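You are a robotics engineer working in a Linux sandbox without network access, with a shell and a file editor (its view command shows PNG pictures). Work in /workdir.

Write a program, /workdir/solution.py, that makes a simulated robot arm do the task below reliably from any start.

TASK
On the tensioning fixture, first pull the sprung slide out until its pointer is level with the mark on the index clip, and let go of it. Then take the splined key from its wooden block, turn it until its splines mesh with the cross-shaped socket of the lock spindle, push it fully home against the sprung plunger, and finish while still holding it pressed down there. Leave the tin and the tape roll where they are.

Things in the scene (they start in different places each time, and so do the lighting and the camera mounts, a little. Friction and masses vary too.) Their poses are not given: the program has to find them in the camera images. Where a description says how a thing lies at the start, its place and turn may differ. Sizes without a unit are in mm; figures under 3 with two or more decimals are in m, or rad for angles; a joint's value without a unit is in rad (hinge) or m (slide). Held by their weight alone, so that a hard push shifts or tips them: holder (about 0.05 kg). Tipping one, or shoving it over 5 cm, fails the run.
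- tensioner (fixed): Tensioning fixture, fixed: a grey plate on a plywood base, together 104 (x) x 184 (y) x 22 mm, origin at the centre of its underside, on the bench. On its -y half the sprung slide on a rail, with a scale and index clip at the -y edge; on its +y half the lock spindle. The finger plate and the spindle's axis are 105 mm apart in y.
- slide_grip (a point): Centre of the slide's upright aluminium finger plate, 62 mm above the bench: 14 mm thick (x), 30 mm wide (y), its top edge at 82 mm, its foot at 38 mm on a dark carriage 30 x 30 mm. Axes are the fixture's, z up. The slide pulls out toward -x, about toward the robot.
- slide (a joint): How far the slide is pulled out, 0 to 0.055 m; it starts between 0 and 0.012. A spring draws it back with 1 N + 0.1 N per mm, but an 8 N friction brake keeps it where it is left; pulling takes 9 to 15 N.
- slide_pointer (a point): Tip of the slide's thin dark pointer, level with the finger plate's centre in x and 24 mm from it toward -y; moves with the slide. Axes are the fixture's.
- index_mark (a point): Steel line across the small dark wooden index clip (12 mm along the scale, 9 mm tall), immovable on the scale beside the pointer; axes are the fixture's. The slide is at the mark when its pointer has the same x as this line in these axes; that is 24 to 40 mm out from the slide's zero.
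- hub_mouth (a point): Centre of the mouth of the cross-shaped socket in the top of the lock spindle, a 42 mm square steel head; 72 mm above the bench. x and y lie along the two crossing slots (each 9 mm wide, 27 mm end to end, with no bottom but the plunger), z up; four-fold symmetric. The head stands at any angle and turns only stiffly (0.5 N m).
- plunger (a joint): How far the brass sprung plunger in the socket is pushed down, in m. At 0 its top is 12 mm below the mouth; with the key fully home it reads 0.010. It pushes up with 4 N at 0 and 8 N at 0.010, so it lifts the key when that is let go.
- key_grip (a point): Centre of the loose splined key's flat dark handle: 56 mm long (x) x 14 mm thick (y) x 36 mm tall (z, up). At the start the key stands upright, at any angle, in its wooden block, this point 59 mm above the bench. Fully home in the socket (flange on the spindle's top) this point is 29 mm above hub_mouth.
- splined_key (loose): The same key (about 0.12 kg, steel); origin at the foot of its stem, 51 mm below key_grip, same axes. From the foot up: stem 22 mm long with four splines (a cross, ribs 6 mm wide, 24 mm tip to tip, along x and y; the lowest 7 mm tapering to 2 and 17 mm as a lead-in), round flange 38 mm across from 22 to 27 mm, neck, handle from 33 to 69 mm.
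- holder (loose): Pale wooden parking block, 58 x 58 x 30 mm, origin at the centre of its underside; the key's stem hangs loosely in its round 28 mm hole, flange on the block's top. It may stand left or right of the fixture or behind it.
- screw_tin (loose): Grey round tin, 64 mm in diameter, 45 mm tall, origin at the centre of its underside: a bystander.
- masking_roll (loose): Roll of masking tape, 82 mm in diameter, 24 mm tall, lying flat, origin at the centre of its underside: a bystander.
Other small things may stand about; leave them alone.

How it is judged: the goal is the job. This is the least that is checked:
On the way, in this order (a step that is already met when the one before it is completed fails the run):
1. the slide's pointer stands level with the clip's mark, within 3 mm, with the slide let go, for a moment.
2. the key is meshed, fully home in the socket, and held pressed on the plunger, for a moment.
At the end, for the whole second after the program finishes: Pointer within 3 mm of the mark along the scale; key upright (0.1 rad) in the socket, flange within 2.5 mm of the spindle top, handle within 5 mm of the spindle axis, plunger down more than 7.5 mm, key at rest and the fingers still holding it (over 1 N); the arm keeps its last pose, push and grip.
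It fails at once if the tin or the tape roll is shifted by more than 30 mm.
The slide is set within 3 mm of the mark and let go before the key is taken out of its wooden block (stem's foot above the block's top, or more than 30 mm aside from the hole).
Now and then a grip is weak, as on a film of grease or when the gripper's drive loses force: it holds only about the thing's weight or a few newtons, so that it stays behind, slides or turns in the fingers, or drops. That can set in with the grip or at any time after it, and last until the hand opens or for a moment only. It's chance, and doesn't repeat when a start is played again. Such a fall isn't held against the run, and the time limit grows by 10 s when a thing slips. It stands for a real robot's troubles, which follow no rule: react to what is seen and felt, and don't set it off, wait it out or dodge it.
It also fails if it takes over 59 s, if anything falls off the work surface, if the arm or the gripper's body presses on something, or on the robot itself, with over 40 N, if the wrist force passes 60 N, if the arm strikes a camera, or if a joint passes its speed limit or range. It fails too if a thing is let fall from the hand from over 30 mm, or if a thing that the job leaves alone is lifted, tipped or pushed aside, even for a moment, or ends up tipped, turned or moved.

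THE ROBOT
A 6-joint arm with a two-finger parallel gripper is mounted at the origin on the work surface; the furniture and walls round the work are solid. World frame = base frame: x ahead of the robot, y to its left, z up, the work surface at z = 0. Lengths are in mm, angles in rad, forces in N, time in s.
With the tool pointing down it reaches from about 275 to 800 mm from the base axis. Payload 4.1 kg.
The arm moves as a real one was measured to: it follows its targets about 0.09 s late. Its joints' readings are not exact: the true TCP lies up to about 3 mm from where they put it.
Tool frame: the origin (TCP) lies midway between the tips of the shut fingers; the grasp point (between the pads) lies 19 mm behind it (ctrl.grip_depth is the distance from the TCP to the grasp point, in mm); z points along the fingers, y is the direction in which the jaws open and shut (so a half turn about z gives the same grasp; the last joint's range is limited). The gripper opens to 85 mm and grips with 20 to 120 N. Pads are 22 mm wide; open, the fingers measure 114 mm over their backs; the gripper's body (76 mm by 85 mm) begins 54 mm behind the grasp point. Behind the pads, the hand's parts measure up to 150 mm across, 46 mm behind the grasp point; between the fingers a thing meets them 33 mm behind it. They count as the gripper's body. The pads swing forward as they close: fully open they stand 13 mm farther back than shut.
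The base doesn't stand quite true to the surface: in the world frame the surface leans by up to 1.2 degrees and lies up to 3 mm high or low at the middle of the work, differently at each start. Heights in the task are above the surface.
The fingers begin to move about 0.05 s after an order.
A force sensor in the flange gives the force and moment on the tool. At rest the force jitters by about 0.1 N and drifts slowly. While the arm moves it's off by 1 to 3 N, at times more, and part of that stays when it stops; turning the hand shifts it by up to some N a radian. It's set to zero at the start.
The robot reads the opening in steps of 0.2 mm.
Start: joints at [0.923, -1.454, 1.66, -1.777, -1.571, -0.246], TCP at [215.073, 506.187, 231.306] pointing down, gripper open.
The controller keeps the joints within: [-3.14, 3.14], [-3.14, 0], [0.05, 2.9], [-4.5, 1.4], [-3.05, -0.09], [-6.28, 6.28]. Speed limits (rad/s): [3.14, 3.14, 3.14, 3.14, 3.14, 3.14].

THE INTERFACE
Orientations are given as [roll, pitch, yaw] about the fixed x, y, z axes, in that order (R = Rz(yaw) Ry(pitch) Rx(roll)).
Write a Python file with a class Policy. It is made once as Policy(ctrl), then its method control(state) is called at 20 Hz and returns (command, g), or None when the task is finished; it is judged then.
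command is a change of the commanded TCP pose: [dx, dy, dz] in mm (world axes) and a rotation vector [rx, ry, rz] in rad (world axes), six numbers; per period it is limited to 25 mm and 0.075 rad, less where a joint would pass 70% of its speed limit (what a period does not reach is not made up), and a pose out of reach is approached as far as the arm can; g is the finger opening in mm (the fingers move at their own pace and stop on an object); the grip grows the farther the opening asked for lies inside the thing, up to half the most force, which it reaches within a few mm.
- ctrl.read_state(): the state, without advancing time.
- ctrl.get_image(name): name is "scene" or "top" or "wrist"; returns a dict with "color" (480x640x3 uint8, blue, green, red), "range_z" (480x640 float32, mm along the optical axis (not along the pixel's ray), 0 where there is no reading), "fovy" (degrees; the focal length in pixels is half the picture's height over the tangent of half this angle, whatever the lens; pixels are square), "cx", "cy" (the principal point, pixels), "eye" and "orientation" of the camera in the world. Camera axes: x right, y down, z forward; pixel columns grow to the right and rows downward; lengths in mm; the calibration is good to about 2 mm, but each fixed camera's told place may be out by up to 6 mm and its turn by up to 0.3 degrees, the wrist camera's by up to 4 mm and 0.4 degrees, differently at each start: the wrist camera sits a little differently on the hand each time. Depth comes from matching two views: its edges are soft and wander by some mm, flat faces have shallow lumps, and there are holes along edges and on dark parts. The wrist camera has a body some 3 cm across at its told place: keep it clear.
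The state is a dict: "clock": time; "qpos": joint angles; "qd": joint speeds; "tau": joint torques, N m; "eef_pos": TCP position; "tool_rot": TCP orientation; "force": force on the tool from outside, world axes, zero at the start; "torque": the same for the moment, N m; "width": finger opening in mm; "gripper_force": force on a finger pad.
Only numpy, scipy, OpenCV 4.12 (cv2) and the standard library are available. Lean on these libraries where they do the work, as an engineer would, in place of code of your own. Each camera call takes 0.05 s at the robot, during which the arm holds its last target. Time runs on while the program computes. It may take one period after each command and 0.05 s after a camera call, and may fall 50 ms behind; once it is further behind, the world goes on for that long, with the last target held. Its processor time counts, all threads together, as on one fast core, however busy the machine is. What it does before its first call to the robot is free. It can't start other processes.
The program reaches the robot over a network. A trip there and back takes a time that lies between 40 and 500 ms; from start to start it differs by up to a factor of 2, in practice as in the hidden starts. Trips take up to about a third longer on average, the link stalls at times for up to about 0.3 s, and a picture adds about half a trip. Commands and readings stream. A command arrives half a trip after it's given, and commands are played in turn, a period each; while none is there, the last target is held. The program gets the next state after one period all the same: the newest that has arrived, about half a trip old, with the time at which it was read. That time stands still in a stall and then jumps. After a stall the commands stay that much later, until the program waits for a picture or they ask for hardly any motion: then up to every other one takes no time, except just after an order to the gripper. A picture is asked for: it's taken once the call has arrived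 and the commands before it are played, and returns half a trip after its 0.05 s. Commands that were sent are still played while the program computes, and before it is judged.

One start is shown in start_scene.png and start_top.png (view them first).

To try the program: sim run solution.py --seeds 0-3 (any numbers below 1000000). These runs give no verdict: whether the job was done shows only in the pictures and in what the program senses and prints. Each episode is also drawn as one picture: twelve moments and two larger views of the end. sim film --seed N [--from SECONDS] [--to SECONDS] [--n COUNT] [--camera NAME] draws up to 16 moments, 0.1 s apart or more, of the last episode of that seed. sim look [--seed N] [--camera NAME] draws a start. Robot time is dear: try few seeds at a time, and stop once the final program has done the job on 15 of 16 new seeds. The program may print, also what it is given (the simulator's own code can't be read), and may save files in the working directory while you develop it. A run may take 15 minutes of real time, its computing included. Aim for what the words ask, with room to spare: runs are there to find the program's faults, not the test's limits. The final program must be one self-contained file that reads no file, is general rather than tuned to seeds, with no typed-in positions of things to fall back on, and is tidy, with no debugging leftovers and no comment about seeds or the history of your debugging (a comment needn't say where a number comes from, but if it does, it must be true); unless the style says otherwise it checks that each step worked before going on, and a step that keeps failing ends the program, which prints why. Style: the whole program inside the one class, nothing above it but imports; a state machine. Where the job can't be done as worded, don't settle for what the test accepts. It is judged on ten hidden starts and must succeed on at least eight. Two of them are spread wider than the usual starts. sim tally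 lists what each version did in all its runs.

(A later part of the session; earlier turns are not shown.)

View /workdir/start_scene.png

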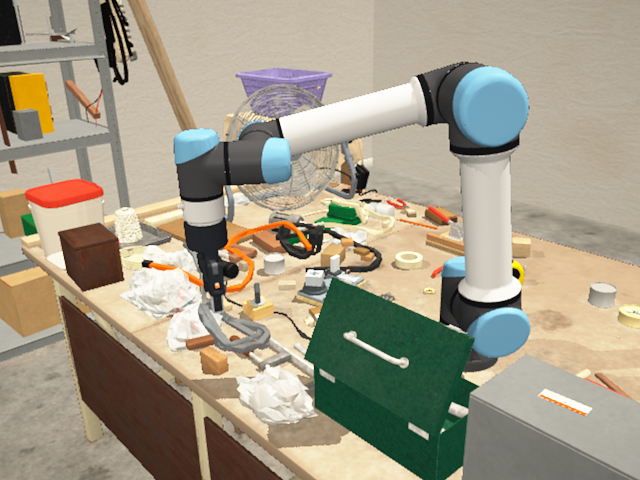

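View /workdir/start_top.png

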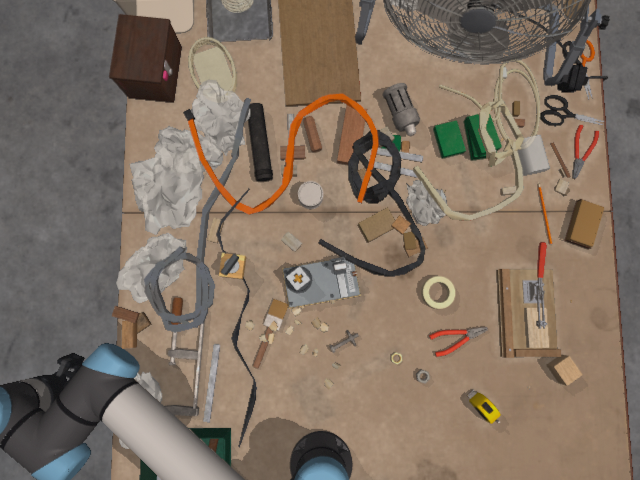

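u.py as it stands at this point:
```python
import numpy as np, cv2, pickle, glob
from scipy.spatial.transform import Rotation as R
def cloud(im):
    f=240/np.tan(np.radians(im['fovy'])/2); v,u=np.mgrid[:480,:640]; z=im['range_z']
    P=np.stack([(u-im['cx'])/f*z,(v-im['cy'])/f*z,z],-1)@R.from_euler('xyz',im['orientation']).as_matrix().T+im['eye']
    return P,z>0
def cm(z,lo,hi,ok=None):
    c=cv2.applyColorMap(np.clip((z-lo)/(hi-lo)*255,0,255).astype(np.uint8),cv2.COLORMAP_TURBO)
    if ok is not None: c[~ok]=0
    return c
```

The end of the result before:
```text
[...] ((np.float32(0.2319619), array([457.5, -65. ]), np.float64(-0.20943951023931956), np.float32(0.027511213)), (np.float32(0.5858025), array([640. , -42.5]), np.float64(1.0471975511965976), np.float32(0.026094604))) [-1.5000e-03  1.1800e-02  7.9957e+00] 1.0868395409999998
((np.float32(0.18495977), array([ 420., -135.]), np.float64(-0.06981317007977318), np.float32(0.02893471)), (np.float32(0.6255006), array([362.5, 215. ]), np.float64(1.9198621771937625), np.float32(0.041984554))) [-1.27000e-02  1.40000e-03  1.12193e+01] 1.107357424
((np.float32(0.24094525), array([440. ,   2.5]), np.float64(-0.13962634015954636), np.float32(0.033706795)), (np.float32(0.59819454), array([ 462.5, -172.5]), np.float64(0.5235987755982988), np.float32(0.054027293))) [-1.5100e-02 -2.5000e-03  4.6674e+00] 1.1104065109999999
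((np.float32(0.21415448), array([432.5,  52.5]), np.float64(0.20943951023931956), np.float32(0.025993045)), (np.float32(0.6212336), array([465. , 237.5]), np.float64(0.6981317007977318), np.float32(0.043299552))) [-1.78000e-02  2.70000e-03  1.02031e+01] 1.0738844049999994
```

```bash
cd /workdir; ls; tail -5 probe1.py; sim run probe1.py --seeds 2-4; ls data pics
```

```text
base.py
data
m.png
pics
probe0.py
probe1.py
start_scene.png
start_top.png
u.py
        yield from s.move([*(fx[1]+M@[30,100]),110],a-np.pi/2); s.snap('hub')
        yield from s.move([*(fx[1]+M@[20,-20]),110],a-np.pi/2); s.snap('slide')
        ka=(key[2]+np.pi*.75)%np.pi-np.pi*.75
        yield from s.move([*(key[1]-40*np.array([np.cos(ka),np.sin(ka)])),125],ka); s.snap('keyv')
        pickle.dump(s.d,open(f"data/p1_{int(abs(s.d['top']['eye'][0])*1000)}.pkl",'wb'))
seed 2: ran (11.27 s, 1.0 s of it while the program computed)
  peaks (forces smoothed over 0.04 s; joint_speed as a share of its limit): {'wrist_N': 1.98, 'joint_speed': 0.24}
  printed:
    all 5.025 [0.02 0.01 0.01] [-2.   0.4  0.1]
    hub 6.0 [0.02 0.02 0.01] [-2.7  0.8  0.2]
    slide 7.05 [ 0.02 -0.02  0.03] [-2.7  0.4  0.2]
    keyv 9.6167 [0.02 0.   0.03] [-1.7 -1.6  0.1]
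seed 3: ran (10.38 s, 0.97 s of it while the program computed)
  peaks (forces smoothed over 0.04 s; joint_speed as a share of its limit): {'wrist_N': 1.95, 'joint_speed': 0.25}
  printed:
    all 4.65 [0.01 0.   0.01] [-1.7 -2.  -0.2]
    hub 5.5833 [ 0.   -0.   -0.01] [-0.7 -2.2 -0.8]
    slide 6.6333 [ 0.   -0.02 -0.01] [-0.9 -1.2 -0.2]
    keyv 8.85 [-0.01 -0.01 -0.  ] [-0.1 -1.8 -0.9]
seed 4: ran (11.6 s, 0.97 s of it while the program computed)
  peaks (forces smoothed over 0.04 s; joint_speed as a share of its limit): {'wrist_N': 1.97, 'joint_speed': 0.48}
  printed:
    all 4.8917 [ 0.   -0.01  0.  ] [ 4.8  4.3 -0. ]
    hub 5.8333 [0.01 0.   0.  ] [4.6 3.9 0.2]
    slide 6.8833 [-0.   -0.01  0.01] [5.3 4.1 0.2]
    keyv 10.05 [ 0.01 -0.    0.  ] [-0.1  2.2  0.2]
seed 2 drawn, picture: /workdir/pics/film_11_2.png
seed 3 drawn, picture: /workdir/pics/film_11_3.png
seed 4 drawn, picture: /workdir/pics/film_11_4.png
3 run
data:
p0_370774.pkl
p0_374105.pkl
p0_378306.pkl
p0_385435.pkl
p0_397675.pkl
p0_401389.pkl
p0_415298.pkl
p0_419759.pkl
p1_370774.pkl
p1_378306.pkl
p1_415298.pkl

pics:
film_11_2.png
film_11_3.png
film_11_4.png
look_1.png
look_10.png
look_2.png
look_3.png
look_4.png
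look_5.png
look_6.png
look_7.png
look_8.png
look_9.png
```

```bash
cd /workdir; python3 -c "
from u import *
rows=[];r2=[]
for fn in sorted(glob.glob('data/p1*')):
    d=pickle.load(open(fn,'rb'))
    rows.append(np.hstack([d[n]['color'] for n in ('hub','slide','keyv')]))
    b=d['bench']
    r2.append(np.hstack([cm(cloud(d[n])[0]@[-b[0],-b[1],1]-b[2],-10,100,cloud(d[n])[1]) for n in ('hub','slide','keyv')]))
cv2.imwrite('m.png',np.vstack(rows));cv2.imwrite('m2.png',np.vstack(r2))"
```

View /workdir/m.png

View /workdir/m2.png

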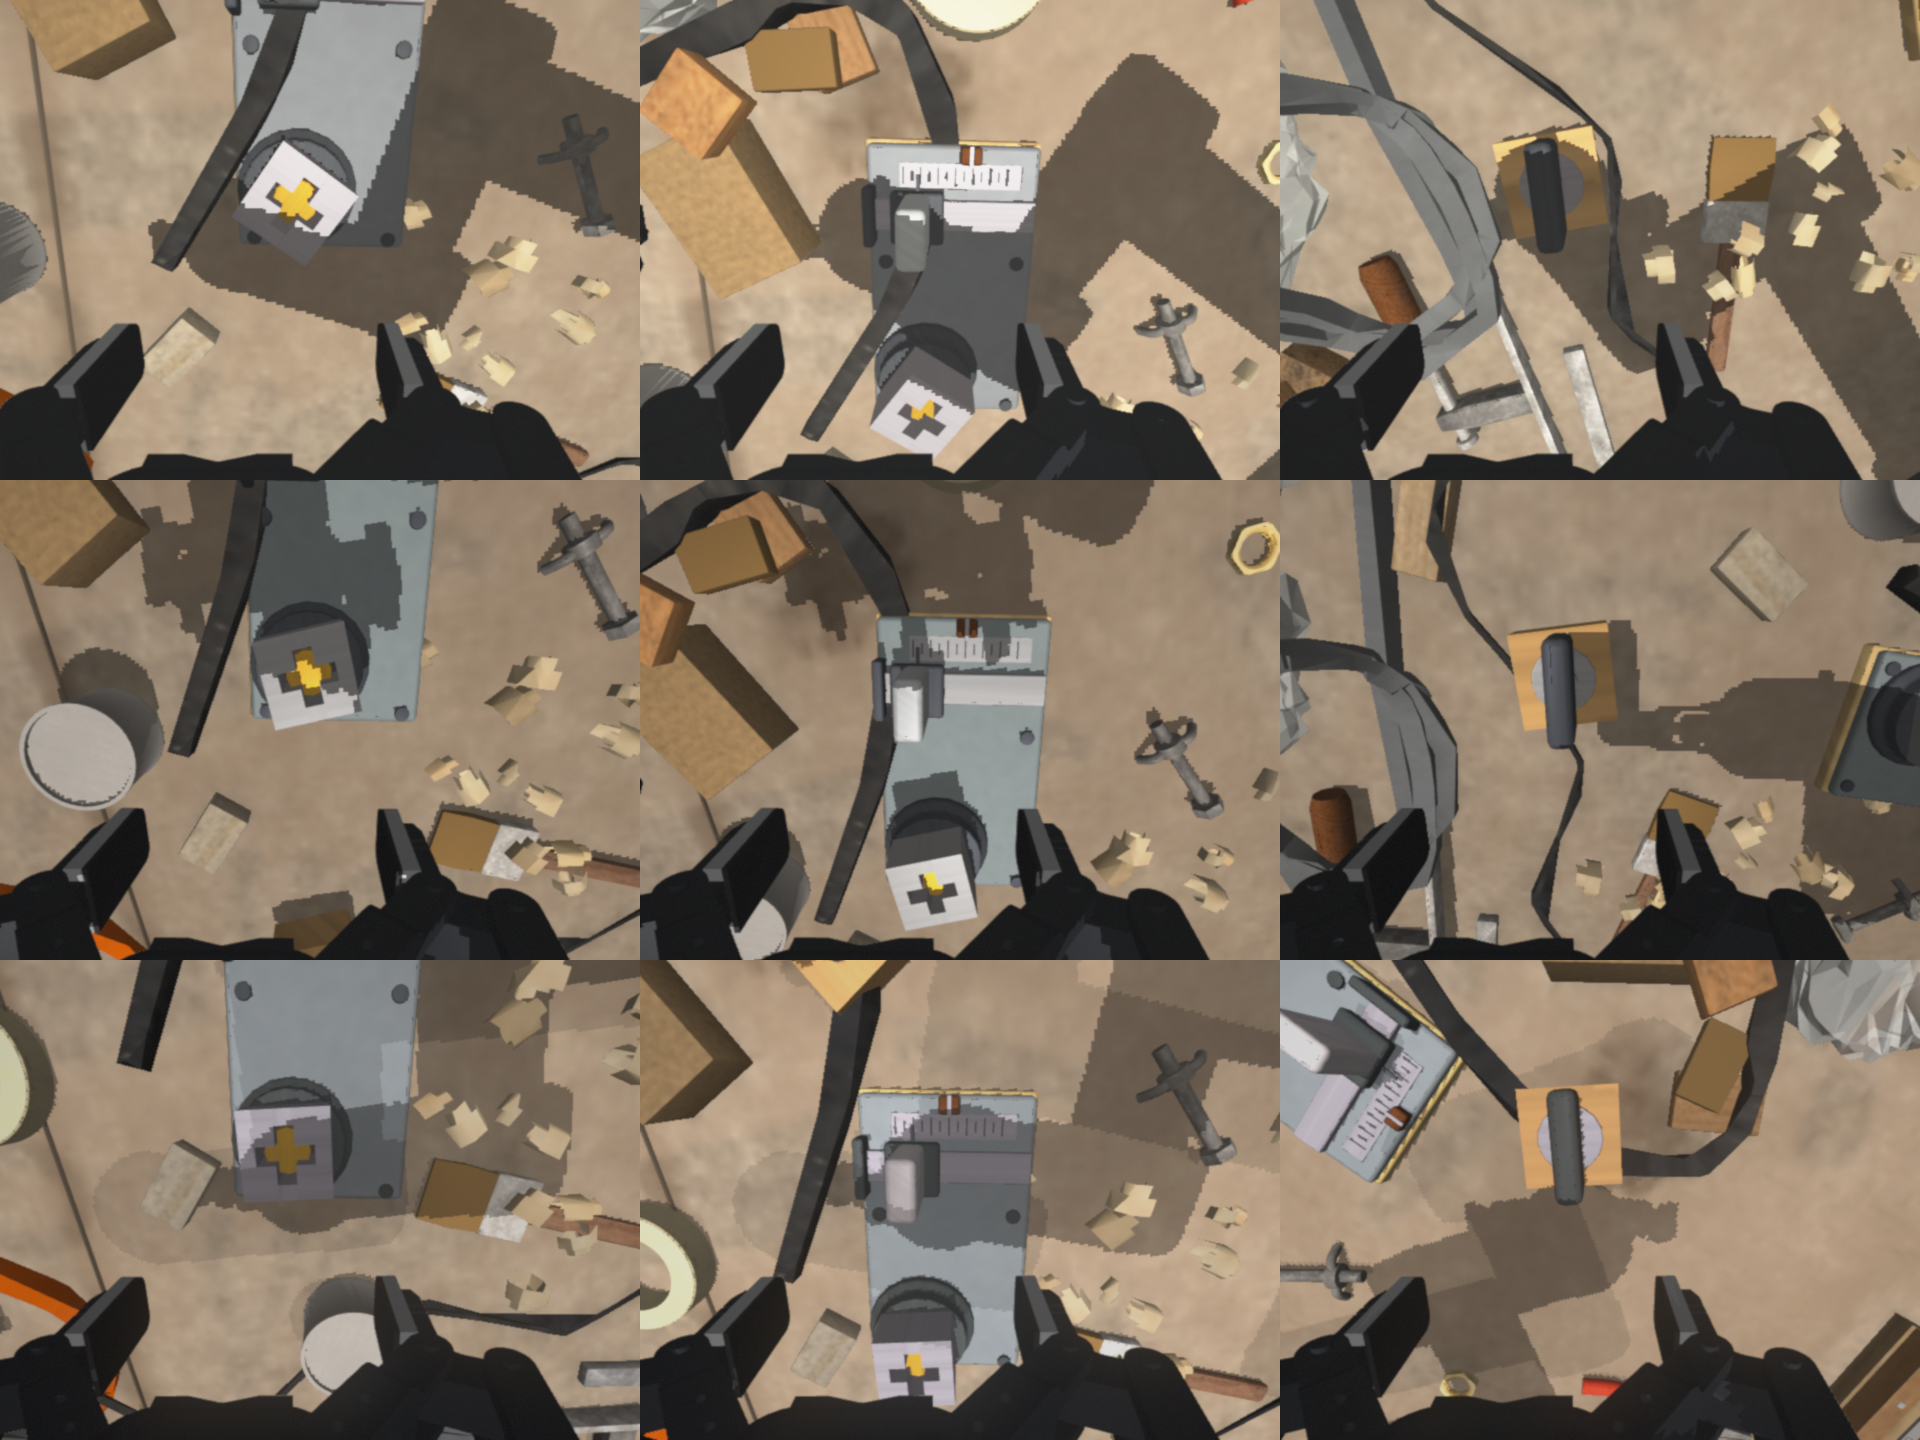

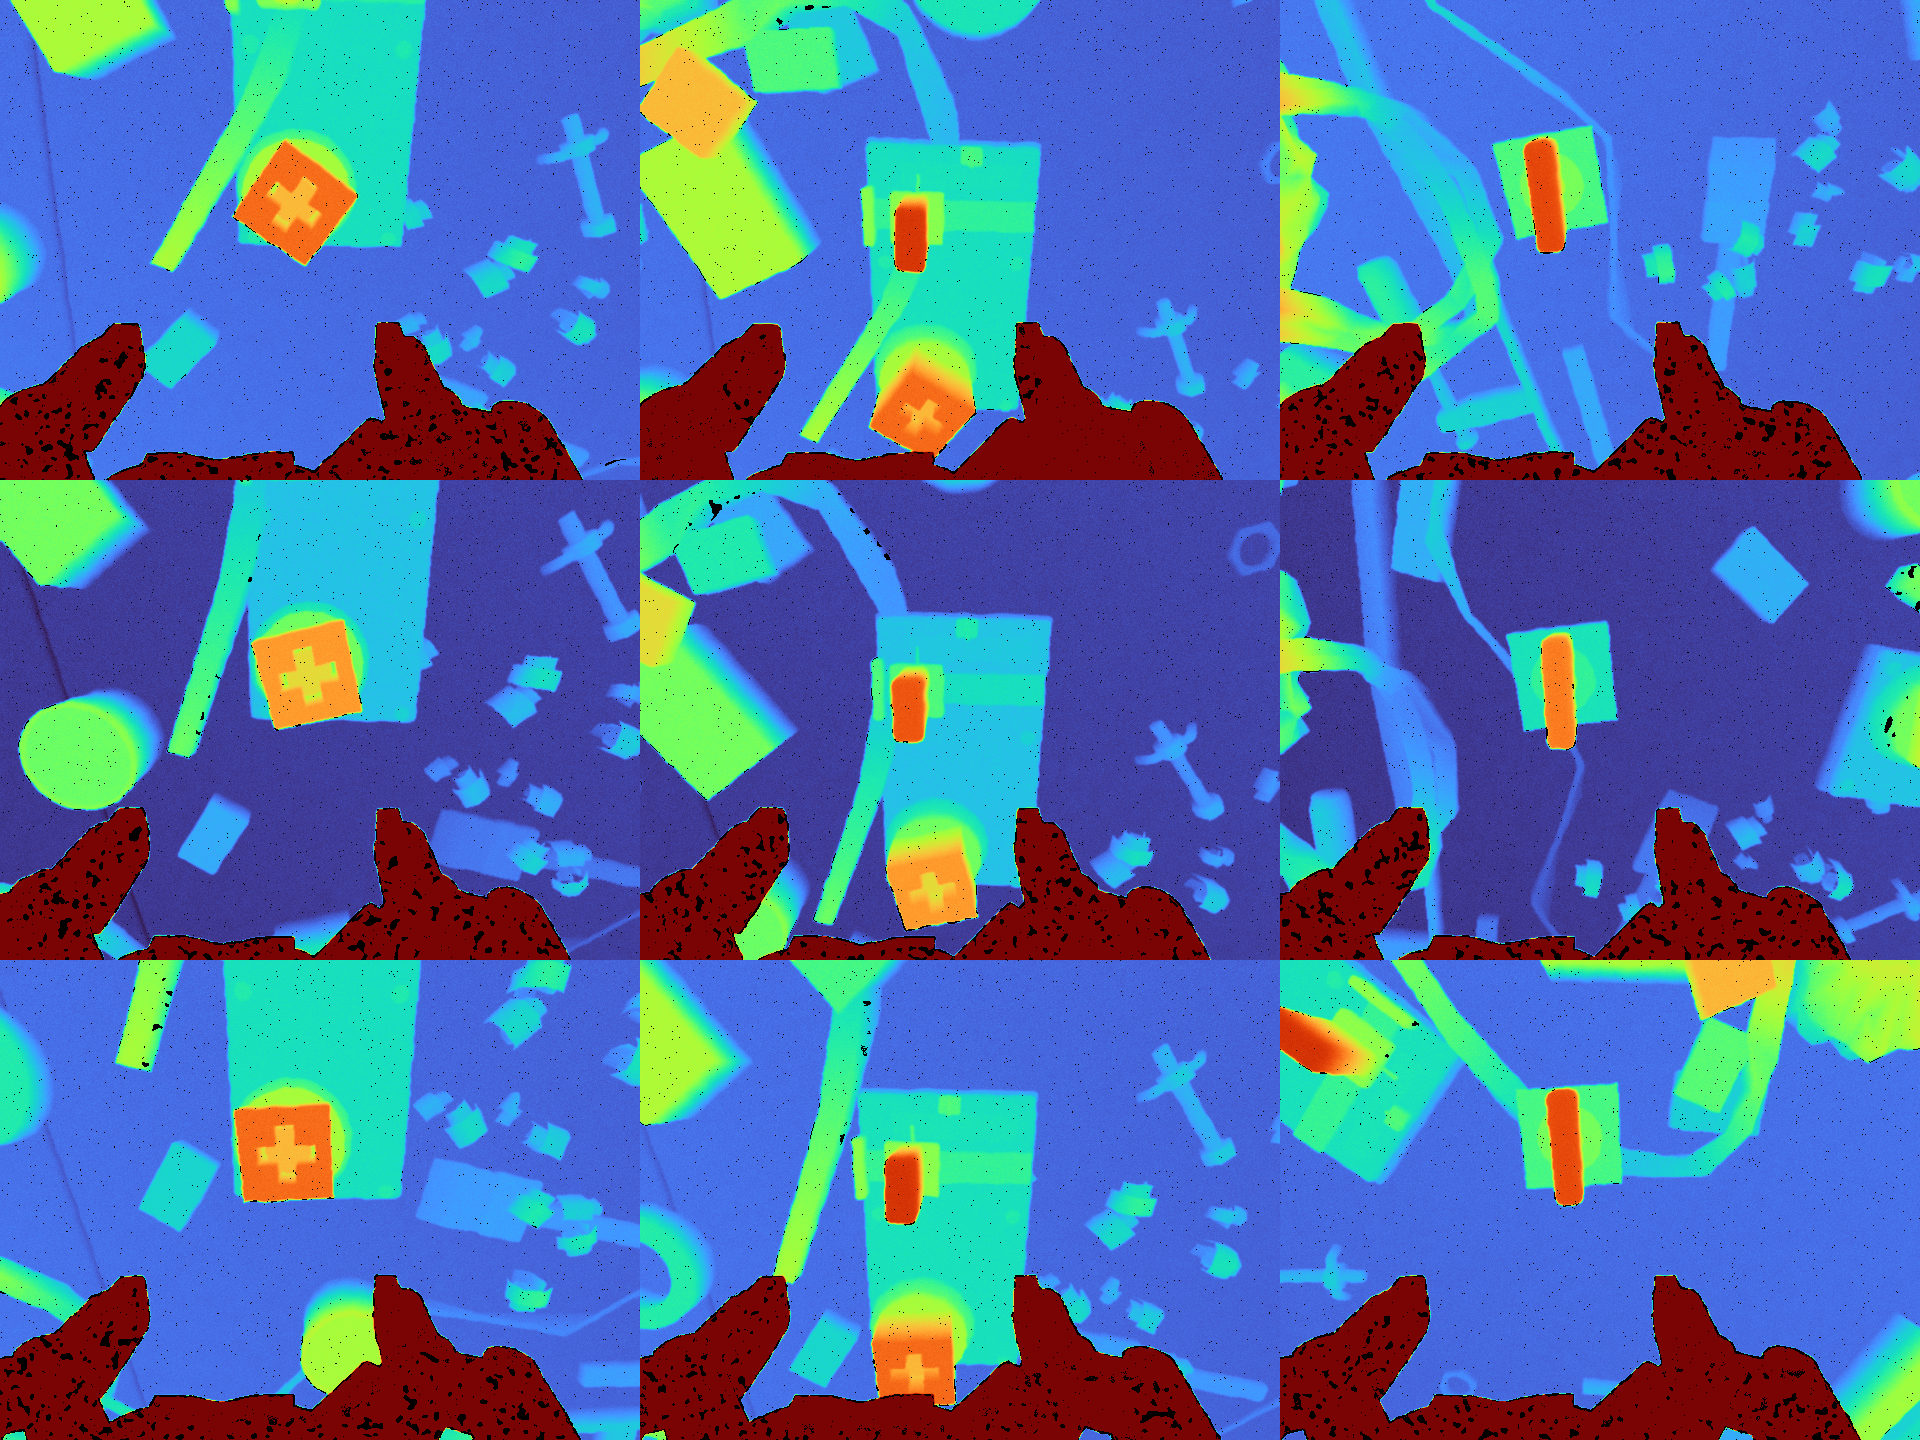

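```bash
cd /workdir; cat > a1.py <<'E'
from u import *
rows=[]
for fn in sorted(glob.glob('data/p0*')):
    d=pickle.load(open(fn,'rb'));P,ok=cloud(d['wrist']);st=d['st']
    T=((P-st['eef_pos'])@R.from_euler('xyz',st['tool_rot']).as_matrix())
    Q=T[ok]; Q=Q[(Q[:,2]<5)&(Q[:,2]>-80)&(abs(Q[:,0])<45)&(abs(Q[:,1])<70)]
    out=[]
    for s in(-1,1):
        q=Q[(Q[:,1]*s>34)&(Q[:,1]*s<56)&(Q[:,2]>-42)&(Q[:,2]<-22)]
        inner=q[abs(q[:,0])<6]; y=np.median(inner[:,1])
        f=q[(abs(q[:,1]-y-s*4)<1.8)&(q[:,0]>4)]; x=np.median(f[:,0])
        t=Q[(abs(Q[:,1]-y)<1)&(abs(Q[:,0]-x+11)<7)]
        out+=[x,y,np.percentile(t[:,2],98)]
    print(fn,np.round(out,2), round((out[1]+out[4])/2,2), round(out[4]-out[1],2))
    im=np.zeros((450,1700,3),np.uint8)
    im[((Q[:,2]+80)*5).astype(int),((Q[:,1]+70)*5).astype(int)]=255
    for s,o in((-1,720),(1,1200)):
        q=Q[Q[:,1]*s>30]; im[((q[:,2]+80)*5).astype(int),((q[:,0]+45)*5+o).astype(int)]=255
    rows.append(im)
cv2.imwrite('m.png',np.vstack(rows[:3]))
from scipy import ndimage
rows=[]
for fn in sorted(glob.glob('data/p1*')):
    d=pickle.load(open(fn,'rb')); b=d['bench']; print(fn,b)
    for n in('all','hub','slide','keyv'):
        P,ok=cloud(d[n]); h=P@[-b[0],-b[1],1]-b[2]; m=ok&(abs(h)<8)
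        p=P[m];c0=p.mean(0);A=np.c_[p[:,:2]-c0[:2],np.ones(len(p))];k=np.ones(len(p),bool)
        for t in(4,2,1.5,1.5):
            c=np.linalg.lstsq(A[k],h[m][k],rcond=None)[0];k=abs(A@c-h[m])<t
        h=h-(P[...,:2]-c0[:2])@c[:2]-c[2]
        print(' ',n,c.round(4),np.std((A@c-(p@[-b[0],-b[1],1]-b[2]))[k]).round(2),'plate',np.median(h[ok&(abs(h-22)<2)]).round(2),'hub',np.median(h[ok&(abs(h-72)<2)]).round(2))
        if n=='slide':
            a=d['fx'][2];M=np.array([[np.cos(a),-np.sin(a)],[np.sin(a),np.cos(a)]]);q=(P[ok][:,:2]-d['fx'][1])@M
            ij=((q+[70,110])*4).astype(int);k=np.flatnonzero((ij>=0).all(1)&(ij<(560,880)).all(1));k=k[np.argsort(h[ok][k])]
            H=np.full((560,880),np.nan);C=np.zeros((560,880,3),np.uint8);H[ij[k,0],ij[k,1]]=h[ok][k];C[ij[k,0],ij[k,1]]=d[n]['color'][ok][k]
            D,idx=ndimage.distance_transform_edt(np.isnan(H),return_indices=True);idx=tuple(idx)
            im=np.hstack([C[idx],cm(H[idx],15,50,D<5)]);im[::40,::4]=255;im[::4,::40]=255
            rows.append(im)
cv2.imwrite('m2.png',np.vstack(rows))
E
python3 a1.py
```

View /workdir/m.png

View /workdir/m2.png

```text
data/p0_370774.pkl [ 12.01 -41.58 -17.04  12.06  43.87 -16.52] 1.15 85.45
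data/p0_374105.pkl [ 14.44 -40.81 -13.17  14.34  44.48 -13.93] 1.83 85.29
data/p0_378306.pkl [  8.74 -41.52 -14.41   4.53  52.13 -62.33] 5.31 93.65
data/p0_385435.pkl [ 11.55 -42.7  -16.74  11.93  42.36 -17.21] -0.17 85.05
data/p0_397675.pkl [  9.44 -40.47 -16.71   9.76  45.3  -16.99] 2.41 85.77
data/p0_401389.pkl [ 11.52 -40.49 -18.56  11.77  45.   -17.57] 2.25 85.49
data/p0_415298.pkl [ 12.1  -41.6  -12.17  12.32  43.68 -12.42] 1.04 85.28
data/p0_419759.pkl [ 10.01 -44.43 -15.86  10.17  40.93 -14.53] -1.75 85.36
data/p1_370774.pkl [ 1.79947074e-02  2.11777085e-03 -1.32652175e+01]
  all [0.0068 0.0054 3.4096] 0.64 plate 22.05 hub 71.88
  hub [0.0066 0.0059 3.7018] 0.62 plate 22.02 hub 71.96
  slide [0.0069 0.0052 2.9707] 0.62 plate 22.12 hub 71.85
  keyv [3.2000e-03 8.8000e-03 4.0996e+00] 0.63 plate 22.34 hub 72.44
data/p1_378306.pkl [0.00514675 0.01635697 0.00904755]
  all [-3.2000e-03 -2.4000e-03 -3.1336e+00] 0.64 plate 22.09 hub 72.04
  hub [-3.4000e-03 -2.0000e-03 -3.3076e+00] 0.62 plate 22.02 hub 72.07
  slide [-3.1000e-03 -2.8000e-03 -2.8484e+00] 0.63 plate 22.1 hub 72.05
  keyv [ 1.1000e-03 -4.2000e-03 -3.5942e+00] 0.63 plate 21.86 hub 72.5
data/p1_415298.pkl [-1.50830618e-02 -2.51280870e-03  4.66741692e+00]
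  all [6.6000e-03 1.0000e-03 3.7076e+00] 0.64 plate 22.09 hub 71.86
  hub [6.4000e-03 1.3000e-03 3.7609e+00] 0.62 plate 21.99 hub 71.9
  slide [6.8000e-03 6.0000e-04 3.5474e+00] 0.63 plate 22.09 hub 71.86
  keyv [ 4.6000e-03 -8.0000e-04  4.1835e+00] 0.62 plate 22.1 hub 72.22
```

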